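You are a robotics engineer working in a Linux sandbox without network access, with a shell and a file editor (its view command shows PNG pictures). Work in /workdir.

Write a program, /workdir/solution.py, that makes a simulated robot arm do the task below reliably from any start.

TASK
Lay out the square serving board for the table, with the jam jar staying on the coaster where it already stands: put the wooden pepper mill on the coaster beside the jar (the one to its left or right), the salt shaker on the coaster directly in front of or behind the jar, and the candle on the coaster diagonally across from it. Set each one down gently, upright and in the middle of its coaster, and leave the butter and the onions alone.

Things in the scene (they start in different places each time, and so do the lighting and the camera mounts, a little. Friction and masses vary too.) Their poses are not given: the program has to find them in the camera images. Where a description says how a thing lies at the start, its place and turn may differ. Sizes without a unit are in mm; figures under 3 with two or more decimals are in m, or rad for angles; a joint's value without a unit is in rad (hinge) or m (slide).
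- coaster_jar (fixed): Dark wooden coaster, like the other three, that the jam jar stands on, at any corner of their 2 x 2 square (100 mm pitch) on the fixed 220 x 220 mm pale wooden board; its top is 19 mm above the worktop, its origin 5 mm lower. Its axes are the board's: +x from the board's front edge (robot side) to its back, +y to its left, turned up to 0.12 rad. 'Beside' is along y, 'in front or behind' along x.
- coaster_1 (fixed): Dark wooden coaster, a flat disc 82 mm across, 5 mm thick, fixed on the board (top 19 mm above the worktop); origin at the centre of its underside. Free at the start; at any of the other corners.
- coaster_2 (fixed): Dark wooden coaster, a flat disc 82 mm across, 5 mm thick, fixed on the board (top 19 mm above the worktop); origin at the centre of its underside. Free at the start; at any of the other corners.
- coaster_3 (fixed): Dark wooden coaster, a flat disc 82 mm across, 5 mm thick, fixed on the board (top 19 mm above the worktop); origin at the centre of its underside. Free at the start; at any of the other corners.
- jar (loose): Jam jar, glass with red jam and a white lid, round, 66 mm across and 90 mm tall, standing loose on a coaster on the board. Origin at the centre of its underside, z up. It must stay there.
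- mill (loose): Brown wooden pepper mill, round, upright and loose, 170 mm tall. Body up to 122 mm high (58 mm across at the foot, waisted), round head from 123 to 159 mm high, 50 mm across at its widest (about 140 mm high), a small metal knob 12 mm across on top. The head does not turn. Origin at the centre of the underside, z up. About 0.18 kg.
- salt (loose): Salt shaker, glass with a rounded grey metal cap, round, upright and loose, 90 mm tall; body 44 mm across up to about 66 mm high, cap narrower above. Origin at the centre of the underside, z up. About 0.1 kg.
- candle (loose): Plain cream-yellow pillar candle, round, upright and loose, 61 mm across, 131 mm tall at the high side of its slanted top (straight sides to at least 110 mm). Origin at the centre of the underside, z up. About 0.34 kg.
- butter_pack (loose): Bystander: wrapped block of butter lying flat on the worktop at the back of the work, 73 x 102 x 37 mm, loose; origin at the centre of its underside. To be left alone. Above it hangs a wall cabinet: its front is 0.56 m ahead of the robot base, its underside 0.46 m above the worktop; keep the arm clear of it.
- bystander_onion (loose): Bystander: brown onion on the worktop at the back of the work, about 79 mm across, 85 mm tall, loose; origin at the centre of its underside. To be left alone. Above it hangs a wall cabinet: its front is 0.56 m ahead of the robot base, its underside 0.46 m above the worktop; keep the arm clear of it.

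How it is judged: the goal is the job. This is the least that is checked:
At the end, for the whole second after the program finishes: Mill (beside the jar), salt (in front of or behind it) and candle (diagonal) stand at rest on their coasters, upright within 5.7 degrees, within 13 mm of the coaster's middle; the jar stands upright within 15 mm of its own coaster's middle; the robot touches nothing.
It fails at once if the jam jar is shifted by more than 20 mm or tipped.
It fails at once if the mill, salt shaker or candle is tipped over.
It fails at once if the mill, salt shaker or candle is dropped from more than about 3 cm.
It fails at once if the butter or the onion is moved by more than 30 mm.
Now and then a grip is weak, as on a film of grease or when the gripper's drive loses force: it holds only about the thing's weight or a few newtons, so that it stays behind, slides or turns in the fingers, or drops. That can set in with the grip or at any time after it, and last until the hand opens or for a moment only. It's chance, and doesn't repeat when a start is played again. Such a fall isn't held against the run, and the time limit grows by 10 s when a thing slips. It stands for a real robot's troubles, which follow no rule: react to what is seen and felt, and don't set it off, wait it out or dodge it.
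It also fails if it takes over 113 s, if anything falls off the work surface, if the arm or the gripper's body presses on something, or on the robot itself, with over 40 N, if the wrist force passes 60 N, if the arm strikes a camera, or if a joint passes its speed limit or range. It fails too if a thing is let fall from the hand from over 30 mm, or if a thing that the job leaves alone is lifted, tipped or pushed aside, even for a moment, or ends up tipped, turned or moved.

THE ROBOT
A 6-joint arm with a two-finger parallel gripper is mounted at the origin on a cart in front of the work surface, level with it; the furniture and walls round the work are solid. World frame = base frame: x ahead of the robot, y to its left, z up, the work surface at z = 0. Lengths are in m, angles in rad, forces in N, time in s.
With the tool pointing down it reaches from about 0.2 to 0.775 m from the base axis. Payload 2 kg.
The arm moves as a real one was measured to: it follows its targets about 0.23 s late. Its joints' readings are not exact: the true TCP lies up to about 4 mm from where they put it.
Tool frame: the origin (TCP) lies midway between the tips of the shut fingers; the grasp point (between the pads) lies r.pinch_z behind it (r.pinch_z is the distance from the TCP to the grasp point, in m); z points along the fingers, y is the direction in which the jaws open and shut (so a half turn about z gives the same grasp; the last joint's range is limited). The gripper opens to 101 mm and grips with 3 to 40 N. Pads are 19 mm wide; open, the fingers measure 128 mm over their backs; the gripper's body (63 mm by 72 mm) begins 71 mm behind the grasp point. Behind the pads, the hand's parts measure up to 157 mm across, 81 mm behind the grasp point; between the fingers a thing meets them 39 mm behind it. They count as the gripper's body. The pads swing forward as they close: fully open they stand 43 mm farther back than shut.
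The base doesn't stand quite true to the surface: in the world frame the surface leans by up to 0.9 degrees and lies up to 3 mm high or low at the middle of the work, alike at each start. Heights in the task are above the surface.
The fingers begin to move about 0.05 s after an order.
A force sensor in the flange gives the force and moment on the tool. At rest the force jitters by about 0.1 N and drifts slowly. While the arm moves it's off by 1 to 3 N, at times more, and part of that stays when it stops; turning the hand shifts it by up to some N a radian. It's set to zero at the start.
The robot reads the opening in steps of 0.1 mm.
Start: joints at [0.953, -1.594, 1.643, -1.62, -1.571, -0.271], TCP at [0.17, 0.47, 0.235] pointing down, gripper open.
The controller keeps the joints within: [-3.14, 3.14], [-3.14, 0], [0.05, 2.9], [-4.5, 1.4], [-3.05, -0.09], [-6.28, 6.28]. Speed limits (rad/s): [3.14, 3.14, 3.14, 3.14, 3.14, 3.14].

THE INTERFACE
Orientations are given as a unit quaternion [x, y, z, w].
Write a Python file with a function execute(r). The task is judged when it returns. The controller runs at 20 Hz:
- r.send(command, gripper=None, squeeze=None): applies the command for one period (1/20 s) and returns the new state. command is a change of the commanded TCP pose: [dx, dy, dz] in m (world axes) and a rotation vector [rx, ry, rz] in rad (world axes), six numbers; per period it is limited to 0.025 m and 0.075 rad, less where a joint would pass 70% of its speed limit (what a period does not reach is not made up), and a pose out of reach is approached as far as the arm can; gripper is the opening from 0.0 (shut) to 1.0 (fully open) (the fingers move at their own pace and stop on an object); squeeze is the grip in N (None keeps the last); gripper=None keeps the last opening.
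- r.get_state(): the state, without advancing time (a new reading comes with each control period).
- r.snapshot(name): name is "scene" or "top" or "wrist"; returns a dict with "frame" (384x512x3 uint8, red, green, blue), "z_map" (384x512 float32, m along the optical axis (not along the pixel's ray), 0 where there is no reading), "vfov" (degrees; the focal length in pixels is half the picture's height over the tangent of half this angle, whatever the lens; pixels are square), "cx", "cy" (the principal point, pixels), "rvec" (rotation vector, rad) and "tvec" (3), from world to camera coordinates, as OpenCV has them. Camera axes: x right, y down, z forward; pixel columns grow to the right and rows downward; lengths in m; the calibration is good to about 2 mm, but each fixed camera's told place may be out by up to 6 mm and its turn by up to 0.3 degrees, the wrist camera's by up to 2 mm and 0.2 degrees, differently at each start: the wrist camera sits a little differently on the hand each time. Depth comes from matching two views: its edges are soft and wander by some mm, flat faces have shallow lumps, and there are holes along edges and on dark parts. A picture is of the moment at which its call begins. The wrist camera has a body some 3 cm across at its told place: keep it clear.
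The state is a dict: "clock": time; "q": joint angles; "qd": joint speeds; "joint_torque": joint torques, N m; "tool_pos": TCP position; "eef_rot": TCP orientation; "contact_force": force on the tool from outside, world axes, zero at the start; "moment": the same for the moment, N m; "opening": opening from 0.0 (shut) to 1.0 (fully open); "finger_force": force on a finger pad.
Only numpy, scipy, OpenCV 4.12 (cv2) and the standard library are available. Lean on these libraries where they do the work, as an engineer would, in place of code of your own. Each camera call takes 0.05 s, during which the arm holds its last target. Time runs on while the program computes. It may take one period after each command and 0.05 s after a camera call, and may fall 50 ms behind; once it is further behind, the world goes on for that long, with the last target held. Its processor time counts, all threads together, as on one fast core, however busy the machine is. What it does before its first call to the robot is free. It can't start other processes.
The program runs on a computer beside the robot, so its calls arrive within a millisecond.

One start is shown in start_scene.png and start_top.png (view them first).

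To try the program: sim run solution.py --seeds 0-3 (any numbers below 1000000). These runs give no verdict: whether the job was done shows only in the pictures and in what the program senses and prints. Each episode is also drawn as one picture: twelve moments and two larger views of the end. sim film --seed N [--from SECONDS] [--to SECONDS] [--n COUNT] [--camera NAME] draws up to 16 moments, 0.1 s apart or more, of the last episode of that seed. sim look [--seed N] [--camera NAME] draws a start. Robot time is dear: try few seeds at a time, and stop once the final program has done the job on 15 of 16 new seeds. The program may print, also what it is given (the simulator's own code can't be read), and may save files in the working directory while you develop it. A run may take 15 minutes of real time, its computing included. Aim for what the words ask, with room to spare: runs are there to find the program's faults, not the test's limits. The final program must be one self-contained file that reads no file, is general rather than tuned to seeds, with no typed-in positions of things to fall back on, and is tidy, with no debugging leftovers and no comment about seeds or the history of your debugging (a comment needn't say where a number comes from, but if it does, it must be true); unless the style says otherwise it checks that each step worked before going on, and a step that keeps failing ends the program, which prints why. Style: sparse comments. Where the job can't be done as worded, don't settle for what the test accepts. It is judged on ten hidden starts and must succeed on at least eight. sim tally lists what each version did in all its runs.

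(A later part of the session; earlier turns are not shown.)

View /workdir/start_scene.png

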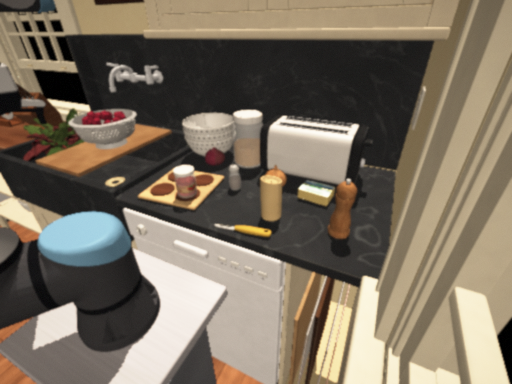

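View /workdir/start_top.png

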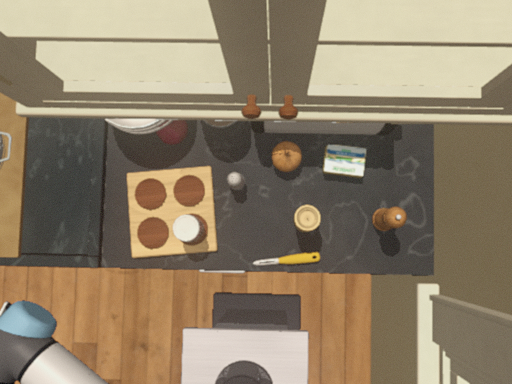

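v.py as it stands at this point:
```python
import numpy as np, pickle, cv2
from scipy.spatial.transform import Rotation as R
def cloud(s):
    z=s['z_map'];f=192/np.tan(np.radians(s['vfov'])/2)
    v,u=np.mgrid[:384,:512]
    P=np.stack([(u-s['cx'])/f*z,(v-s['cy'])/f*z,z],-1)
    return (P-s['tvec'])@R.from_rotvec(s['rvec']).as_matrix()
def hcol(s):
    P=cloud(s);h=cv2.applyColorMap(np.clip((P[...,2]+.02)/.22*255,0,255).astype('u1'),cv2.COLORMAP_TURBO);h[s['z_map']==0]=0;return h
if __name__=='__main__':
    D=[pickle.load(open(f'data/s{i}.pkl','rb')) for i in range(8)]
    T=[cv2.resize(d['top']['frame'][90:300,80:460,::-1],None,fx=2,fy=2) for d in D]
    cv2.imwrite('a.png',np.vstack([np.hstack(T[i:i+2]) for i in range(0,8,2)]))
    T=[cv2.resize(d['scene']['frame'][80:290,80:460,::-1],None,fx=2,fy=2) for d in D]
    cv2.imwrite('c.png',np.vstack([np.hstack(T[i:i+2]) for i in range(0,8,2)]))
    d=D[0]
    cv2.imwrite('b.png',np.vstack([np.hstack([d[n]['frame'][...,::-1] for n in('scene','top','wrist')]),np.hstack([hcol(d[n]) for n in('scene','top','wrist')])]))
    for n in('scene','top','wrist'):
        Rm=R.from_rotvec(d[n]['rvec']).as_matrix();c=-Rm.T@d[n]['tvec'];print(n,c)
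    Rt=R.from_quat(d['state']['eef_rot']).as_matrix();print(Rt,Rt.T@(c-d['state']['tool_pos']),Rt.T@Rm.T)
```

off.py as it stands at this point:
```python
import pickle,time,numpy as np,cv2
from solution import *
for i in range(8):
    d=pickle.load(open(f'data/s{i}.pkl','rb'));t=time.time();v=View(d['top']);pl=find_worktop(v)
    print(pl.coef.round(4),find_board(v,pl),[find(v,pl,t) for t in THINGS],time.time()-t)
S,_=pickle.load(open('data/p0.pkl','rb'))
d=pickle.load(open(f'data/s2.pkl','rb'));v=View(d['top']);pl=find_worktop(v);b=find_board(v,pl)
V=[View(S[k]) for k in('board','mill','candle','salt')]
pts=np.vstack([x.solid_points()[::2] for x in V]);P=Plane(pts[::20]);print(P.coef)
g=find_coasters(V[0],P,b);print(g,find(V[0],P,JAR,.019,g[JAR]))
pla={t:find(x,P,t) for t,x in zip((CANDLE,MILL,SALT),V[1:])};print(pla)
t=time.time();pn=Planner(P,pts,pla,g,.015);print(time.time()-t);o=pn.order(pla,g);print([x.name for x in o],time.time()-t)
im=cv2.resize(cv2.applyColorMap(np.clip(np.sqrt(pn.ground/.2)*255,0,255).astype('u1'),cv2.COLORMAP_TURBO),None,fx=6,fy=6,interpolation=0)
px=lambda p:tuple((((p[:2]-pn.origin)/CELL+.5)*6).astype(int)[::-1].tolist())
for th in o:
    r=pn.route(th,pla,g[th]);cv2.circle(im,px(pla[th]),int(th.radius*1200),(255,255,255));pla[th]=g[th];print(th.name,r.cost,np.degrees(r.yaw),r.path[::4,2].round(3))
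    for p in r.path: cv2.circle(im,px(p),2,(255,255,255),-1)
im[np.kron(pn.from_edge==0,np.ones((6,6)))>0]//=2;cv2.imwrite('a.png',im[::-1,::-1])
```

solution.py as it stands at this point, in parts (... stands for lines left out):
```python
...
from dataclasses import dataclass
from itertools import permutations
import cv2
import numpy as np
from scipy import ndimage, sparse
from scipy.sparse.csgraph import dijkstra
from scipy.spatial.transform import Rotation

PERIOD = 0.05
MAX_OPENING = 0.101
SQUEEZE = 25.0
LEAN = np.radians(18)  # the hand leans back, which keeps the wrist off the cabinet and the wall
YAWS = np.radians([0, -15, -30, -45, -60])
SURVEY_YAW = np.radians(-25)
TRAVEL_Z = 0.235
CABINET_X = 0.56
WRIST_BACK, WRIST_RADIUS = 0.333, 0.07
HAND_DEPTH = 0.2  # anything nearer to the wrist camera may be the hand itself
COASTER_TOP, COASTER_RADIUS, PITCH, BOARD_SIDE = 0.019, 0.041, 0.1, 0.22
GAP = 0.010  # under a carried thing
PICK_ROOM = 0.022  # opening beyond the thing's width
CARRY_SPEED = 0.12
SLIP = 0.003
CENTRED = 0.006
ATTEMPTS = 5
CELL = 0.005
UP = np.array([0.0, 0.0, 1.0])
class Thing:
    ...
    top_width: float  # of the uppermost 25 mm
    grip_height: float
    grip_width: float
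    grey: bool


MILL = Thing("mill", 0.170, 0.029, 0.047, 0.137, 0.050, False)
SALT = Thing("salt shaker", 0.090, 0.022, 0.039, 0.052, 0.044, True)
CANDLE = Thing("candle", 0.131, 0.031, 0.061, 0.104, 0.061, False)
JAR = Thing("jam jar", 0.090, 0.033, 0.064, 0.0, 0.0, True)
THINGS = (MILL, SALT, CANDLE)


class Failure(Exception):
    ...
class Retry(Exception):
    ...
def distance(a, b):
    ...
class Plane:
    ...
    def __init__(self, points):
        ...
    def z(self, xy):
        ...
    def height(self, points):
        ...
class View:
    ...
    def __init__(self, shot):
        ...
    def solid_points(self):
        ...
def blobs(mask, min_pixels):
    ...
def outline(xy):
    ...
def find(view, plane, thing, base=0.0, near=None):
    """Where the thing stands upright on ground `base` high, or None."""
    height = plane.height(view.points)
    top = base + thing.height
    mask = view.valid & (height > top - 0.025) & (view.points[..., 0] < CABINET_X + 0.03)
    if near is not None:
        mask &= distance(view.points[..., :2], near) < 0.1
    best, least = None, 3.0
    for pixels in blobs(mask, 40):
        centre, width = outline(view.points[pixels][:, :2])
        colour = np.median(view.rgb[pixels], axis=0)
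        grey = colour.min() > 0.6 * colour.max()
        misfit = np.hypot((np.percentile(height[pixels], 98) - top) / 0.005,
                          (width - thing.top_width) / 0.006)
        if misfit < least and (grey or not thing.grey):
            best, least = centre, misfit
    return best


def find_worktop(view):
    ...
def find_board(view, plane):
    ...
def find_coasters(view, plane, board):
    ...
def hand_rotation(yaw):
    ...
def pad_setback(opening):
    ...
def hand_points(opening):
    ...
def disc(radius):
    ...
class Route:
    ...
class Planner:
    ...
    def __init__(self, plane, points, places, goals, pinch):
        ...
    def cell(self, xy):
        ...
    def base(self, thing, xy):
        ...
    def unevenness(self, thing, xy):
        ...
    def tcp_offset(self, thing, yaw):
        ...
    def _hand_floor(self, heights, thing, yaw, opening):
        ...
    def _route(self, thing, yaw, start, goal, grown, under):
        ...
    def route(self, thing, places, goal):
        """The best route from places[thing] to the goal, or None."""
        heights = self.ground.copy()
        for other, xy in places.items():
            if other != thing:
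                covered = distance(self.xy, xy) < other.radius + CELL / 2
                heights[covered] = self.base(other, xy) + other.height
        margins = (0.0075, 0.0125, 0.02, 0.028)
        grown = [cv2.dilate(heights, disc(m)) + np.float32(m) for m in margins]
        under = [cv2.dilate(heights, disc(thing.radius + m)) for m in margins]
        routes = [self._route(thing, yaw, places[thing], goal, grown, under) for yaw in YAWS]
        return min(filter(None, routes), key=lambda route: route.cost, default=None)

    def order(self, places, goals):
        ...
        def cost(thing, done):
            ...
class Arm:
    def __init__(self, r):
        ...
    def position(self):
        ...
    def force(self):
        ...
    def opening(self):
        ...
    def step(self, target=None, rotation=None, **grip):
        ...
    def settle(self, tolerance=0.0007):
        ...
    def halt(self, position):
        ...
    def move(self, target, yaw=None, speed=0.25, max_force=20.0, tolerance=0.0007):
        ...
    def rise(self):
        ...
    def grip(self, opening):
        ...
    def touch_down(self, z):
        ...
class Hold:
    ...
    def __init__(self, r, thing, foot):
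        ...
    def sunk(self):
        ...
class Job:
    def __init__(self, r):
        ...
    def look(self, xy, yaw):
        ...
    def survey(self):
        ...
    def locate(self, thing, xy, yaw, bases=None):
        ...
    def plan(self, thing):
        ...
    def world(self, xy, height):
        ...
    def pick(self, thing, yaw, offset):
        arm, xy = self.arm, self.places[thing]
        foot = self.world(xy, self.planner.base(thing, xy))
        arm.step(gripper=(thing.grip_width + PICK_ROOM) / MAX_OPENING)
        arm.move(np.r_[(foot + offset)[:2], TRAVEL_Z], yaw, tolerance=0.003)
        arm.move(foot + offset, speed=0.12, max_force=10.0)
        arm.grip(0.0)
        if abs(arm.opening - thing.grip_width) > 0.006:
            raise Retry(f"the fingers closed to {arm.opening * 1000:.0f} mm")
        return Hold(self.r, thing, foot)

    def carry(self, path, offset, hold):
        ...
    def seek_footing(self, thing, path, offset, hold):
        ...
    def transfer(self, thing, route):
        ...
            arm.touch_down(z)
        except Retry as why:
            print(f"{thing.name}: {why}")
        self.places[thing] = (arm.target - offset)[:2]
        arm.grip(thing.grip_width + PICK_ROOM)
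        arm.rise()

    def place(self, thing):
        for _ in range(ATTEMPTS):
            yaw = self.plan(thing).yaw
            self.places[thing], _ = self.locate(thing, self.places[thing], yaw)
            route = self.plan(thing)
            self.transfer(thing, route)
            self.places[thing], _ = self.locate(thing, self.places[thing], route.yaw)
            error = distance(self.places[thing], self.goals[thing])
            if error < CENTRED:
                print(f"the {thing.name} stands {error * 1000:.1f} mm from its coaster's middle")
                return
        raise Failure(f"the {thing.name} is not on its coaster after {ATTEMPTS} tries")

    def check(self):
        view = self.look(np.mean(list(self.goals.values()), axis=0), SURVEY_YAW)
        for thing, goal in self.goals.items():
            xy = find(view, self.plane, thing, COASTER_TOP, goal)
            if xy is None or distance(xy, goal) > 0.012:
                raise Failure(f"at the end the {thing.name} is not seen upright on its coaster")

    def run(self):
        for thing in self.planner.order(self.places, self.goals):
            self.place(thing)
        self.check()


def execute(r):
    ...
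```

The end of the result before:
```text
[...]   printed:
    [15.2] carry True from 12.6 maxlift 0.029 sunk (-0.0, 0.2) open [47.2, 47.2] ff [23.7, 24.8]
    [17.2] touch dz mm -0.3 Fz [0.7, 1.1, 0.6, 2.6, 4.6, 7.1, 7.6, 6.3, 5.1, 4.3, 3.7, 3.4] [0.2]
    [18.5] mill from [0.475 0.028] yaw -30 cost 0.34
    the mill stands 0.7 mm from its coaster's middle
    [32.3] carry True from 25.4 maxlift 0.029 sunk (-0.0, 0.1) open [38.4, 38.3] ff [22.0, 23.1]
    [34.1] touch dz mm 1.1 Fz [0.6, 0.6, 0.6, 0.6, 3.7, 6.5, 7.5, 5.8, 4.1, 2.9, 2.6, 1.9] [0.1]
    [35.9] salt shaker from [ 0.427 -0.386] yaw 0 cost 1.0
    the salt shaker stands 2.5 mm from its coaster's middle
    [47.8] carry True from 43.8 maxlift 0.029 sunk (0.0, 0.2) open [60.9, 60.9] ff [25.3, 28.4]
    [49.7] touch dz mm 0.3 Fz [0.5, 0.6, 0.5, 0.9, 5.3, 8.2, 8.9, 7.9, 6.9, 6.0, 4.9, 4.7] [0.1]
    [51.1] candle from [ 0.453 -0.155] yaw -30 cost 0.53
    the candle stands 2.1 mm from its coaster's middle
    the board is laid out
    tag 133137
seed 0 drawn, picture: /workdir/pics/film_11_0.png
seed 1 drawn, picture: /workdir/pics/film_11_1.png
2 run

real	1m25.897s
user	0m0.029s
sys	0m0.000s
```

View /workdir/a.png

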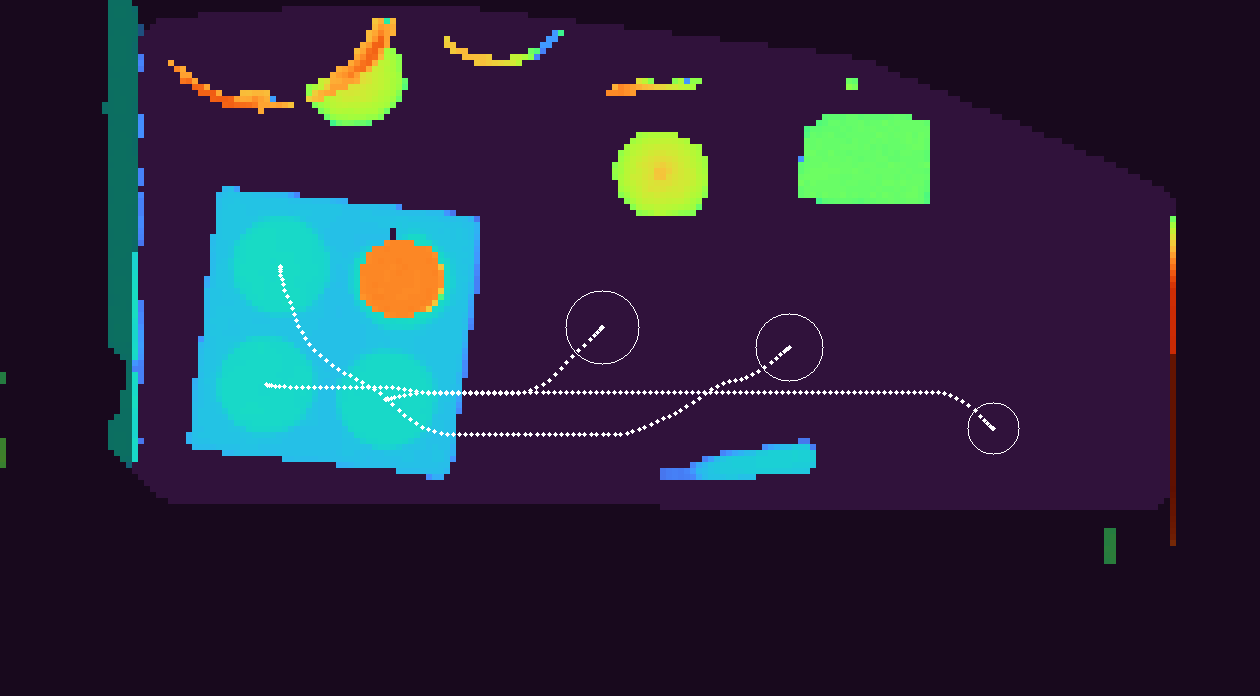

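```bash
cd /workdir; cat > o3.py <<'E'
import pickle,sys,numpy as np,cv2
from solution import *
from v import hcol
shots,log=pickle.load(open('data/r132448.pkl','rb'))
for i,(n,t,x) in enumerate(shots): print(i,n,round(t,1))
pts=np.vstack([View(x).solid_points()[::20] for n,t,x in shots[2:6]]);P=Plane(pts)
for i in (5,-5,-3,-1):
    v=View(shots[i][2]);h=P.height(v.points);b=0.019 if i>-4 and i<0 else 0
    for px in blobs(v.valid&(h>b+.065)&(distance(v.points[...,:2],v.eye[:2])<.1),40): print(i,outline(v.points[px][:,:2]),np.percentile(h[px],98),np.median(v.rgb[px],0))
ims=[np.vstack([shots[i][2]['frame'][...,::-1],hcol(shots[i][2])]) for i in(-5,-4,-1)]
im=np.zeros((768,400,3),'u1');c=find(View(shots[5][2]),P,SALT)
for n,t,x in shots[2:-4]:
    A=View(x).solid_points();d=distance(A[:,:2],c);m=d<.04
    for a,b in zip(d[m],P.height(A[m])): im[int(np.clip(740-b*7000,0,767)),int(20+a*7000)]=255
for k in range(11): im[740-70*k,:,2]=255;im[:,min(399,20+70*k),2]=255
cv2.imwrite('a.png',np.hstack(ims+[im]))
E
python3 o3.py
```

View /workdir/a.png

View /workdir/pics/film_11_0.png

```text
0 wrist 0.1
1 top 0.1
2 wrist 2.8
3 wrist 4.2
4 wrist 5.5
5 wrist 6.8
6 wrist 8.9
7 wrist 11.4
8 wrist 21.1
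9 wrist 22.8
10 wrist 25.6
11 wrist 33.5
12 wrist 36.5
13 wrist 39.6
14 wrist 49.3
15 wrist 50.3
16 wrist 51.2
5 (array([ 0.36537067, -0.33278785]), np.float64(0.03412863182612255)) 0.0898796626444524 [234. 226. 203.]
-5 (array([ 0.36482233, -0.33319908]), np.float64(0.03465464865524462)) 0.08937704391400016 [232. 222. 198.]
-3 (array([0.47552074, 0.16410838]), np.float64(0.04239039052371385)) 0.110659615310122 [251. 248. 235.]
-3 (array([0.40071227, 0.25797149]), np.float64(0.04472967607450658)) 0.15023662392782794 [233. 194. 112.]
-3 (array([0.38945729, 0.17485592]), np.float64(0.03415014509661628)) 0.1089649545440337 [199. 187. 165.]
-1 (array([0.47609022, 0.16408867]), np.float64(0.043436004004874434)) 0.11071610649202782 [252.  248.  235.5]
-1 (array([0.40076341, 0.25847087]), np.float64(0.04522535908106574)) 0.15039879003672932 [235. 197. 113.]
-1 (array([0.38983098, 0.17498116]), np.float64(0.03443748657194792)) 0.10892077683462102 [199. 186. 165.]
```

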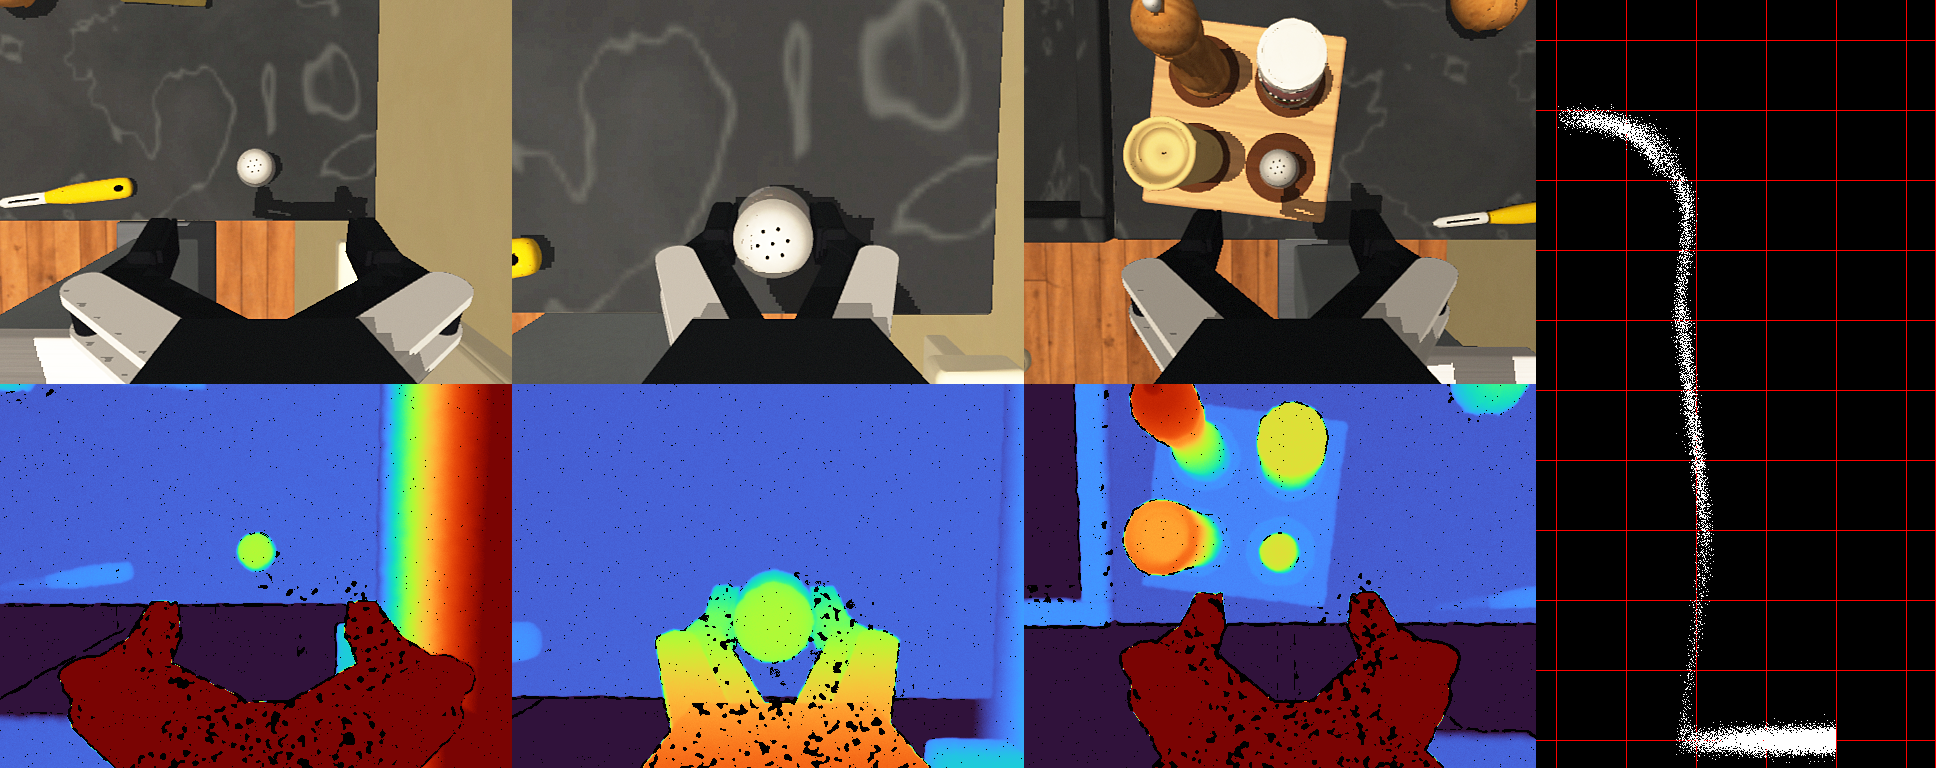

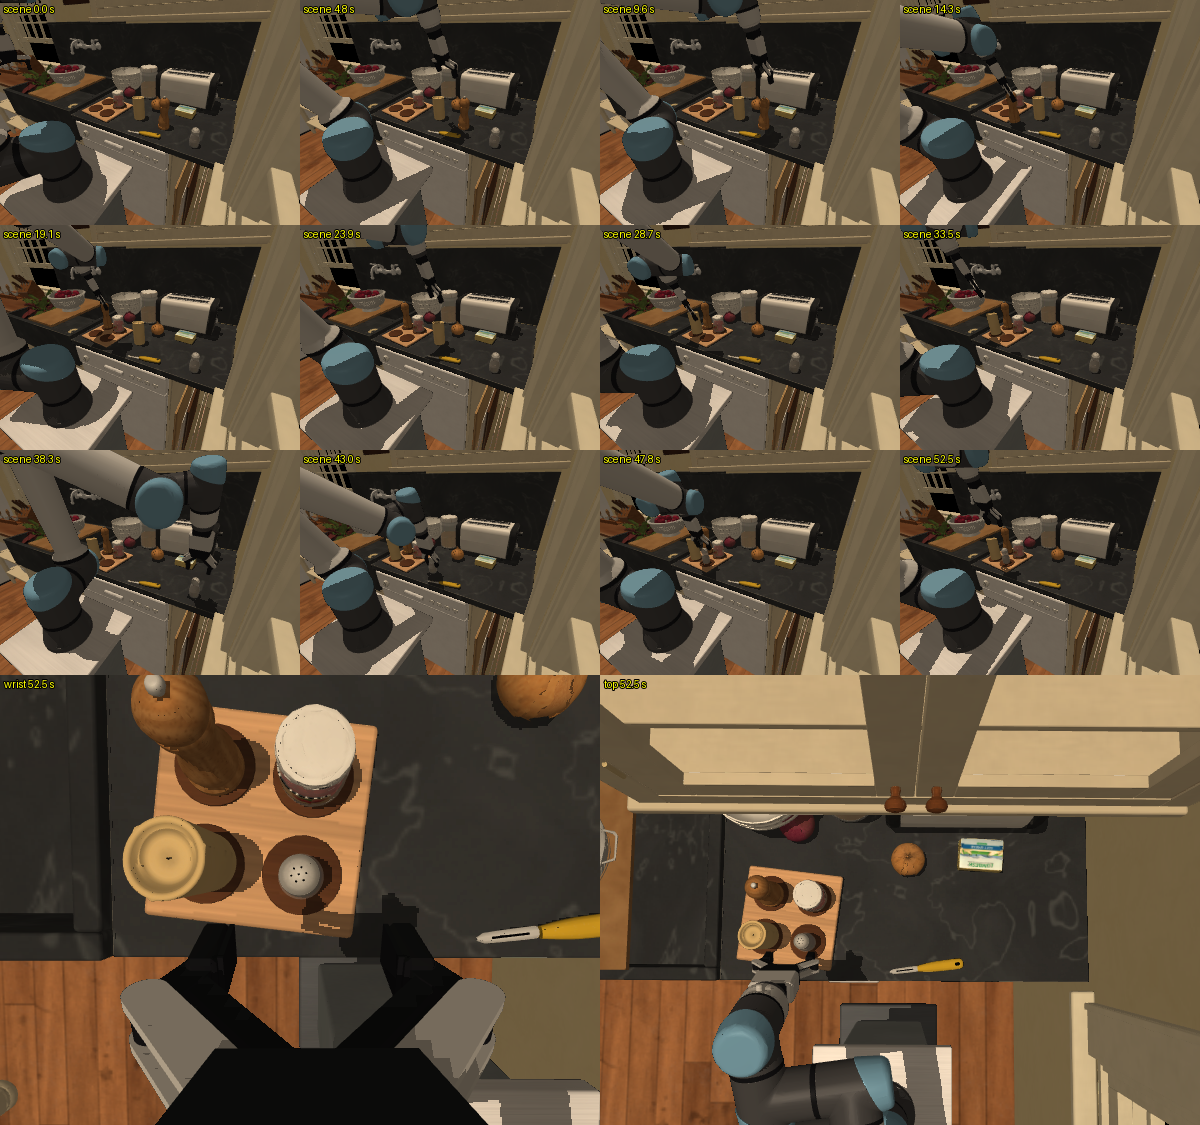

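```bash
cd /workdir; python3 - <<'E'
s=open('solution.py').read()
def rep(a,b):
    global s
    assert a in s,a
    s=s.replace(a,b)
rep('''    if near is not None:
        mask &= distance(view.points[..., :2], near) < 0.1
''','')
rep('''        colour = np.median(view.rgb''','''        if near is not None and distance(centre, near) > 0.06:
            continue
        colour = np.median(view.rgb''')
rep('0.090, 0.022, 0.039, 0.052, 0.044','0.090, 0.022, 0.036, 0.047, 0.042')
rep('PICK_ROOM = 0.022','PICK_ROOM = 0.017')
rep('YAWS = np.radians([0, -15, -30, -45, -60])','YAWS = np.radians([30, 15, 0, -15, -30, -45, -60])')
rep('''        routes = [self._route(thing, yaw, places[thing], goal, grown, under) for yaw in YAWS]
''','''        start = places[thing]
        # Turned further left than this, the wrist would swing out towards the wall on the right.
        yaws = YAWS[YAWS < max(np.arctan2(start[1], start[0]) + np.radians(45), 0.01)]
        routes = [self._route(thing, yaw, start, goal, grown, under) for yaw in yaws]
''')
rep("        arm.step(gripper=(thing.grip_width + PICK_ROOM) / MAX_OPENING)\n","")
rep('''    def place(self, thing):
''','''    def place(self, thing):
        self.arm.step(gripper=(thing.grip_width + PICK_ROOM) / MAX_OPENING)
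''')
a=s.index("        view = self.look(np.mean(list");b=s.index("    def run(self)")
s=s[:a]+'''        for thing, goal in self.goals.items():
            xy, _ = self.locate(thing, goal, SURVEY_YAW, [COASTER_TOP])
            if distance(xy, goal) > 0.01:
                raise Failure(f"at the end the {thing.name} is off its coaster's middle")

'''+s[b:]
open('solution.py','w').write(s)
E
python3 off.py | head -8;cat solution.py dbg_tail.py > dbg.py; time sim run dbg.py --seeds 2-7
```

```text
[-0.0084 -0.0046  0.0017] [0.45178777 0.25090128] [array([0.46883843, 0.03257523]), array([ 0.4220659 , -0.37792191]), array([ 0.44654294, -0.14733768])] 0.055178165435791016
[-0.0089 -0.0114  0.006 ] [0.46004164 0.20775732] [array([ 0.42614615, -0.27337683]), array([0.51573946, 0.02865085]), array([ 0.43092719, -0.16726377])] 0.045325279235839844
[-0.0098 -0.0083  0.0086] [0.44853893 0.21728507] [array([ 0.43487615, -0.15751012]), array([ 0.36742236, -0.32891615]), array([ 0.45336577, -0.00627948])] 0.05048108100891113
[-0.006  -0.0063  0.0087] [0.44382307 0.21976316] [array([0.46865477, 0.02337056]), array([ 0.40704246, -0.12171269]), array([ 0.43932288, -0.38076192])] 0.038912296295166016
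[-0.0083 -0.0076  0.0054] [0.44516462 0.23819548] [array([ 0.43008699, -0.19758764]), array([0.44843686, 0.00132752]), array([ 0.39017356, -0.36122438])] 0.04242873191833496
[-0.0089 -0.0074 -0.004 ] [0.44300658 0.23006165] [array([ 0.44664233, -0.13426791]), array([ 0.39299502, -0.3345166 ]), array([0.46359302, 0.03870096])] 0.04069924354553223
[-0.0046 -0.0098  0.0095] [0.4572084  0.19172052] [array([ 0.48671611, -0.21825457]), array([ 0.47413026, -0.06839788]), array([ 0.41348064, -0.37360575])] 0.04035162925720215
[-0.003  -0.0074  0.0072] [0.44367582 0.24160919] [array([ 0.46368957, -0.01189182]), array([ 0.38874694, -0.34694423]), array([ 0.42887451, -0.18312863])] 0.04076075553894043
seed 2: ran (53.31 s, 1.16 s of it while the program computed)
  peaks (forces smoothed over 0.04 s; joint_speed as a share of its limit): {'wrist_N': 9.0, 'joint_speed': 0.47}
  printed:
    [17.2] carry True from 12.7 maxlift 0.029 sunk (0.0, 0.2) open [40.6, 40.4] ff [22.1, 23.4]
    [19.3] touch dz mm -0.5 Fz [0.6, 0.7, 0.6, 2.1, 5.7, 7.9, 8.6, 6.9, 4.9, 3.9, 3.0, 2.5] [0.2]
    [21.1] salt shaker from [ 0.401 -0.125] yaw -30 cost 1.08
    the salt shaker stands 0.6 mm from its coaster's middle
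    [33.9] carry True from 27.7 maxlift 0.029 sunk (0.0, 1.6) open [60.9, 60.8] ff [25.7, 29.0]
    [35.7] touch dz mm 0.5 Fz [-0.4, 0.2, 0.1, 1.9, 4.8, 6.0, 6.6, 5.9, 4.9, 4.0, 3.4, 3.1] [1.6]
    [37.2] candle from [ 0.437 -0.385] yaw -45 cost 0.85
    the candle stands 2.7 mm from its coaster's middle
    [44.2] carry True from 41.8 maxlift 0.029 sunk (0.0, 0.2) open [47.9, 47.9] ff [23.8, 24.9]
    [46.1] touch dz mm 0.6 Fz [0.5, 0.3, 0.5, 2.6, 4.8, 8.2, 8.9, 7.4, 5.9, 4.8, 4.0, 3.6] [0.1]
    [47.3] mill from [0.466 0.022] yaw -30 cost 0.35
    the mill stands 0.0 mm from its coaster's middle
    the board is laid out
    tag 135154
seed 3: ran (60.63 s, 1.27 s of it while the program computed)
  peaks (forces smoothed over 0.04 s; joint_speed as a share of its limit): {'wrist_N': 7.84, 'joint_speed': 0.38}
  printed:
    [17.0] carry True from 10.5 maxlift 0.029 sunk (0.0, 0.2) open [47.4, 47.2] ff [23.4, 24.9]
    [19.0] touch dz mm -0.6 Fz [-0.1, 0.4, 0.1, 0.2, 2.5, 5.1, 6.2, 5.2, 4.3, 3.8, 3.4, 3.3] [0.1]
    [20.2] mill from [ 0.428 -0.273] yaw -30 cost 0.9
    the mill stands 0.3 mm from its coaster's middle
    [26.6] carry False from 25.7 maxlift 0.029 sunk [0.0, -0.1, 0.9, 2.9, 3.7] open [40.1, 37.9] ff [6.9, 25.2]
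    the salt shaker slipped or caught; setting it down to grip it anew
    [27.7] touch dz mm 0.1 Fz [-0.3, -0.3, -0.7, -0.2, 4.0, 6.8, 7.2, 5.8, 3.4, 2.7, 2.0, 1.5] [3.7, 3.7]
    [29.5] salt shaker from [0.519 0.035] yaw -30 cost 0.43
    [36.6] carry True from 34.0 maxlift 0.029 sunk (0.0, 0.1) open [39.1, 39.0] ff [22.5, 23.3]
    [38.4] touch dz mm 1.0 Fz [0.1, 0.1, -0.3, 1.3, 5.6, 8.4, 9.4, 7.1, 5.0, 3.5, 3.0, 2.4] [0.1]
    [40.1] salt shaker from [0.521 0.035] yaw -30 cost 0.43
    the salt shaker stands 0.9 mm from its coaster's middle
    [50.7] carry True from 45.6 maxlift 0.029 sunk (-0.0, 0.1) open [61.1, 60.9] ff [25.5, 28.4]
    [52.6] touch dz mm -0.3 Fz [0.0, -0.1, 0.6, 0.3, 5.0, 8.3, 9.0, 7.6, 6.7, 5.6, 4.8, 4.9] [0.1]
    [54.1] candle from [ 0.433 -0.164] yaw -30 cost 1.38
    the candle stands 0.2 mm from its coaster's middle
    the board is laid out
    tag 135190
seed 4: ran (50.92 s, 1.12 s of it while the program computed)
  peaks (forces smoothed over 0.04 s; joint_speed as a share of its limit): {'wrist_N': 8.73, 'joint_speed': 0.37}
  printed:
    [18.3] carry True from 11.7 maxlift 0.029 sunk (0.0, 0.2) open [40.2, 40.1] ff [21.9, 23.4]
    [20.3] touch dz mm 0.1 Fz [0.3, 0.8, 0.3, 2.2, 5.8, 8.7, 7.7, 6.3, 5.1, 3.7, 3.3, 2.5] [0.2]
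    [22.1] salt shaker from [ 0.4   -0.339] yaw 0 cost 1.48
    the salt shaker stands 2.0 mm from its coaster's middle
    [29.4] carry True from 27.1 maxlift 0.029 sunk (0.0, 0.1) open [60.7, 60.5] ff [25.6, 28.3]
    [31.3] touch dz mm -0.0 Fz [0.6, 0.8, 0.3, 0.4, 5.2, 7.8, 8.7, 8.0, 7.1, 6.4, 5.9, 5.4] [0.1]
    [32.8] candle from [0.472 0.035] yaw -30 cost 0.31
    the candle stands 0.6 mm from its coaster's middle
    [41.8] carry True from 38.0 maxlift 0.029 sunk (-0.1, 0.1) open [47.8, 47.8] ff [23.5, 24.8]
    [43.7] touch dz mm 0.5 Fz [0.1, -0.1, -0.4, -0.2, 4.1, 7.3, 8.2, 6.7, 5.6, 4.4, 4.3, 3.4] [0.0]
    [44.9] mill from [ 0.456 -0.14 ] yaw -30 cost 0.5
    the mill stands 0.2 mm from its coaster's middle
    the board is laid out
    tag 131503
seed 5: ran (56.81 s, 1.11 s of it while the program computed)
  peaks (forces smoothed over 0.04 s; joint_speed as a share of its limit): {'wrist_N': 7.73, 'joint_speed': 0.6}
  printed:
    [17.6] carry True from 11.6 maxlift 0.029 sunk (-0.0, 2.5) open [47.8, 47.5] ff [23.5, 26.0]
    [19.4] touch dz mm 0.2 Fz [0.6, 0.5, 0.3, 0.5, 4.1, 7.0, 7.7, 6.7, 5.7, 4.8, 4.5, 4.2] [2.5]
    [20.6] mill from [ 0.435 -0.204] yaw -30 cost 0.83
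    the mill stands 1.4 mm from its coaster's middle
    [34.3] carry True from 27.4 maxlift 0.029 sunk (-0.1, 1.8) open [59.7, 59.6] ff [26.4, 28.5]
    [36.1] touch dz mm -0.3 Fz [0.1, -0.0, 0.5, 0.1, 2.9, 5.2, 6.0, 5.8, 5.4, 5.1, 4.6, 4.7] [1.8]
    [37.6] candle from [ 0.397 -0.367] yaw -15 cost 1.45
    the candle stands 0.4 mm from its coaster's middle
    [46.1] carry True from 43.5 maxlift 0.029 sunk (-0.0, 0.2) open [40.4, 40.2] ff [22.1, 23.4]
    [48.1] touch dz mm -0.0 Fz [0.5, 0.5, 0.2, 0.3, 4.4, 6.8, 7.4, 6.5, 4.6, 3.0, 2.8, 2.3] [0.1]
    [49.9] salt shaker from [0.454 0.   ] yaw 15 cost 0.87
    the salt shaker stands 1.0 mm from its coaster's middle
    the board is laid out
    tag 134458
seed 6: ran (54.34 s, 1.14 s of it while the program computed)
  peaks (forces smoothed over 0.04 s; joint_speed as a share of its limit): {'wrist_N': 7.34, 'joint_speed': 0.35}
  printed:
    [16.6] carry True from 12.8 maxlift 0.029 sunk (-0.0, 0.2) open [39.8, 39.7] ff [22.3, 23.3]
    [18.5] touch dz mm 0.4 Fz [0.5, 0.4, 0.2, 0.6, 3.1, 6.3, 7.2, 5.7, 4.3, 3.4, 2.4, 2.3] [0.2]
    [20.2] salt shaker from [ 0.477 -0.07 ] yaw -30 cost 0.45
    the salt shaker stands 0.7 mm from its coaster's middle
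    [29.9] carry True from 25.9 maxlift 0.029 sunk (-0.0, 0.1) open [47.4, 47.2] ff [23.7, 25.0]
    [31.9] touch dz mm 0.1 Fz [0.2, 0.1, 0.3, 0.3, 3.4, 5.6, 6.8, 5.4, 4.9, 4.3, 3.3, 3.6] [0.0]
    [33.0] mill from [ 0.49  -0.221] yaw -30 cost 0.53
    the mill stands 0.3 mm from its coaster's middle
    [44.6] carry True from 39.2 maxlift 0.029 sunk (0.0, 0.1) open [60.7, 60.7] ff [26.5, 27.9]
    [46.4] touch dz mm 0.8 Fz [0.5, 0.6, 0.4, 0.7, 3.6, 6.3, 7.8, 7.1, 6.0, 5.3, 4.7, 4.6] [0.1]
    [47.8] candle from [ 0.415 -0.378] yaw -30 cost 0.68
    the candle stands 0.4 mm from its coaster's middle
    the board is laid out
    tag 135178
seed 7: ran (55.73 s, 1.08 s of it while the program computed)
  peaks (forces smoothed over 0.04 s; joint_speed as a share of its limit): {'wrist_N': 7.52, 'joint_speed': 0.44}
  printed:
    [15.2] carry True from 12.2 maxlift 0.029 sunk (0.1, 0.2) open [47.4, 47.2] ff [23.2, 24.7]
    [17.1] touch dz mm -0.2 Fz [0.4, 0.6, 0.2, 0.0, 3.3, 6.0, 6.8, 5.6, 4.8, 3.6, 3.2, 2.9] [0.2]
    [18.4] mill from [ 0.465 -0.011] yaw -30 cost 0.38
    the mill stands 0.5 mm from its coaster's middle
    [32.0] carry True from 25.1 maxlift 0.029 sunk (0.0, 0.2) open [40.1, 39.9] ff [22.3, 23.3]
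    [33.9] touch dz mm 0.7 Fz [-0.2, -0.3, -0.1, 1.5, 5.3, 8.2, 8.5, 6.1, 4.1, 2.7, 2.4, 1.8] [0.2]
    [35.7] salt shaker from [ 0.388 -0.353] yaw -15 cost 1.12
    the salt shaker stands 1.7 mm from its coaster's middle
    [45.9] carry True from 41.7 maxlift 0.029 sunk (-0.0, 0.1) open [60.4, 60.4] ff [26.1, 28.3]
    [47.7] touch dz mm 0.4 Fz [0.2, 0.3, 0.9, 0.8, 3.9, 6.6, 7.6, 7.5, 6.6, 5.5, 5.5, 5.0] [0.0]
    [49.2] candle from [ 0.431 -0.185] yaw -30 cost 0.56
    the candle stands 0.5 mm from its coaster's middle
    the board is laid out
    tag 132381
seed 2 drawn, picture: /workdir/pics/film_17_2.png
seed 3 drawn, picture: /workdir/pics/film_17_3.png
seed 4 drawn, picture: /workdir/pics/film_17_4.png
seed 5 drawn, picture: /workdir/pics/film_17_5.png
seed 6 drawn, picture: /workdir/pics/film_17_6.png
seed 7 drawn, picture: /workdir/pics/film_17_7.png
6 run

real	3m48.180s
user	0m0.028s
sys	0m0.004s
```

```bash
cd /workdir; cat > o4.py <<'E'
import pickle,sys,numpy as np
for tag,a,b in [('135154',27.7,34),('135190',25.2,27.5),('134458',11.6,17.6),('134458',27.4,34.3)]:
    sh,log=pickle.load(open(f'data/r{tag}.pkl','rb'));L=[l for l in log if a<=l['clock']<=b]
    print(tag,'ff',[round(l['finger_force']) for l in L]);print(' op',[round(l['opening']*101,1) for l in L])
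E
python3 o4.py; sim film --seed 3 --from 25 --to 29 --n 8 --camera wrist
```

View /workdir/pics/film_17_3.png

View /workdir/pics/film_17_2.png

```text
135154 ff [26, 26, 28, 28, 28, 28, 28, 28, 28, 28, 28, 28, 28, 28, 29, 29, 29, 29, 29, 29, 29, 29, 29, 29, 29, 29, 29, 29, 29, 29, 29, 29, 29, 29, 29, 29, 29, 29, 29, 29, 29, 29, 29, 29, 29, 29, 29, 29, 29, 29, 29, 29, 29, 29, 29, 29, 29, 29, 29, 29, 29, 29, 29, 29]
 op [60.9, 60.9, 60.9, 60.9, 60.9, 60.9, 60.9, 60.9, 60.9, 60.9, 60.9, 60.9, 60.9, 60.9, 60.8, 60.8, 60.8, 60.8, 60.8, 60.8, 60.8, 60.8, 60.8, 60.8, 60.8, 60.8, 60.8, 60.8, 60.8, 60.8, 60.8, 60.8, 60.8, 60.8, 60.8, 60.8, 60.8, 60.8, 60.8, 60.8, 60.8, 60.8, 60.8, 60.8, 60.8, 60.8, 60.8, 60.8, 60.8, 60.8, 60.8, 60.8, 60.8, 60.8, 60.8, 60.8, 60.8, 60.8, 60.8, 60.8, 60.8, 60.8, 60.8, 60.8]
135190 ff [0, 0, 0, 0, 0, 0, 1, 22, 22, 22, 7, 3, 3, 3, 25, 25, 25, 25, 25, 25, 25, 25, 25, 25, 25, 25, 25, 25, 25, 25, 25, 25, 25, 25, 25, 26, 26, 26]
 op [59.0, 59.0, 59.0, 59.0, 53.9, 47.6, 41.3, 39.3, 39.3, 39.3, 40.1, 40.5, 40.2, 39.7, 37.9, 37.9, 37.9, 37.9, 37.9, 37.9, 37.9, 37.9, 37.9, 37.9, 37.9, 37.9, 37.9, 37.9, 37.9, 37.9, 37.9, 37.9, 37.9, 37.9, 37.9, 37.9, 37.9, 37.9]
134458 ff [24, 24, 25, 25, 25, 25, 25, 25, 25, 25, 25, 25, 25, 25, 25, 25, 25, 25, 25, 25, 25, 25, 25, 25, 25, 25, 25, 25, 25, 26, 26, 26, 26, 26, 26, 26, 26, 26, 26, 26, 26, 26, 26, 26, 26, 26, 26, 26, 26, 26, 26, 26, 26, 26, 26, 26, 26, 26, 26, 26]
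 op [47.8, 47.8, 47.6, 47.6, 47.6, 47.6, 47.6, 47.6, 47.6, 47.6, 47.6, 47.6, 47.6, 47.6, 47.6, 47.6, 47.6, 47.6, 47.6, 47.6, 47.6, 47.6, 47.6, 47.6, 47.6, 47.6, 47.6, 47.6, 47.6, 47.5, 47.5, 47.5, 47.5, 47.5, 47.5, 47.5, 47.5, 47.5, 47.5, 47.5, 47.5, 47.5, 47.5, 47.5, 47.5, 47.5, 47.5, 47.5, 47.5, 47.5, 47.5, 47.5, 47.5, 47.5, 47.5, 47.5, 47.5, 47.5, 47.5, 47.5]
134458 ff [26, 27, 27, 29, 29, 29, 29, 29, 29, 29, 29, 29, 29, 29, 29, 29, 29, 29, 29, 29, 29, 29, 29, 29, 29, 29, 29, 29, 29, 29, 29, 29, 29, 29, 29, 29, 29, 29, 29, 29, 29, 29, 29, 29, 29, 29, 29, 29, 29, 29, 29, 29, 29, 29, 29, 29, 29, 29, 29, 29, 29, 29, 29, 29, 29, 29, 29, 29, 29, 29]
 op [59.7, 59.7, 59.7, 59.6, 59.6, 59.6, 59.6, 59.6, 59.6, 59.6, 59.6, 59.6, 59.6, 59.6, 59.6, 59.6, 59.6, 59.6, 59.6, 59.6, 59.6, 59.6, 59.6, 59.6, 59.6, 59.6, 59.6, 59.6, 59.6, 59.6, 59.6, 59.6, 59.6, 59.6, 59.6, 59.6, 59.6, 59.6, 59.6, 59.6, 59.6, 59.6, 59.6, 59.6, 59.6, 59.6, 59.6, 59.6, 59.6, 59.6, 59.6, 59.6, 59.6, 59.6, 59.6, 59.6, 59.6, 59.6, 59.6, 59.6, 59.6, 59.6, 59.6, 59.6, 59.6, 59.6, 59.6, 59.6, 59.6, 59.6]
picture: /workdir/pics/part_0_3.png
```

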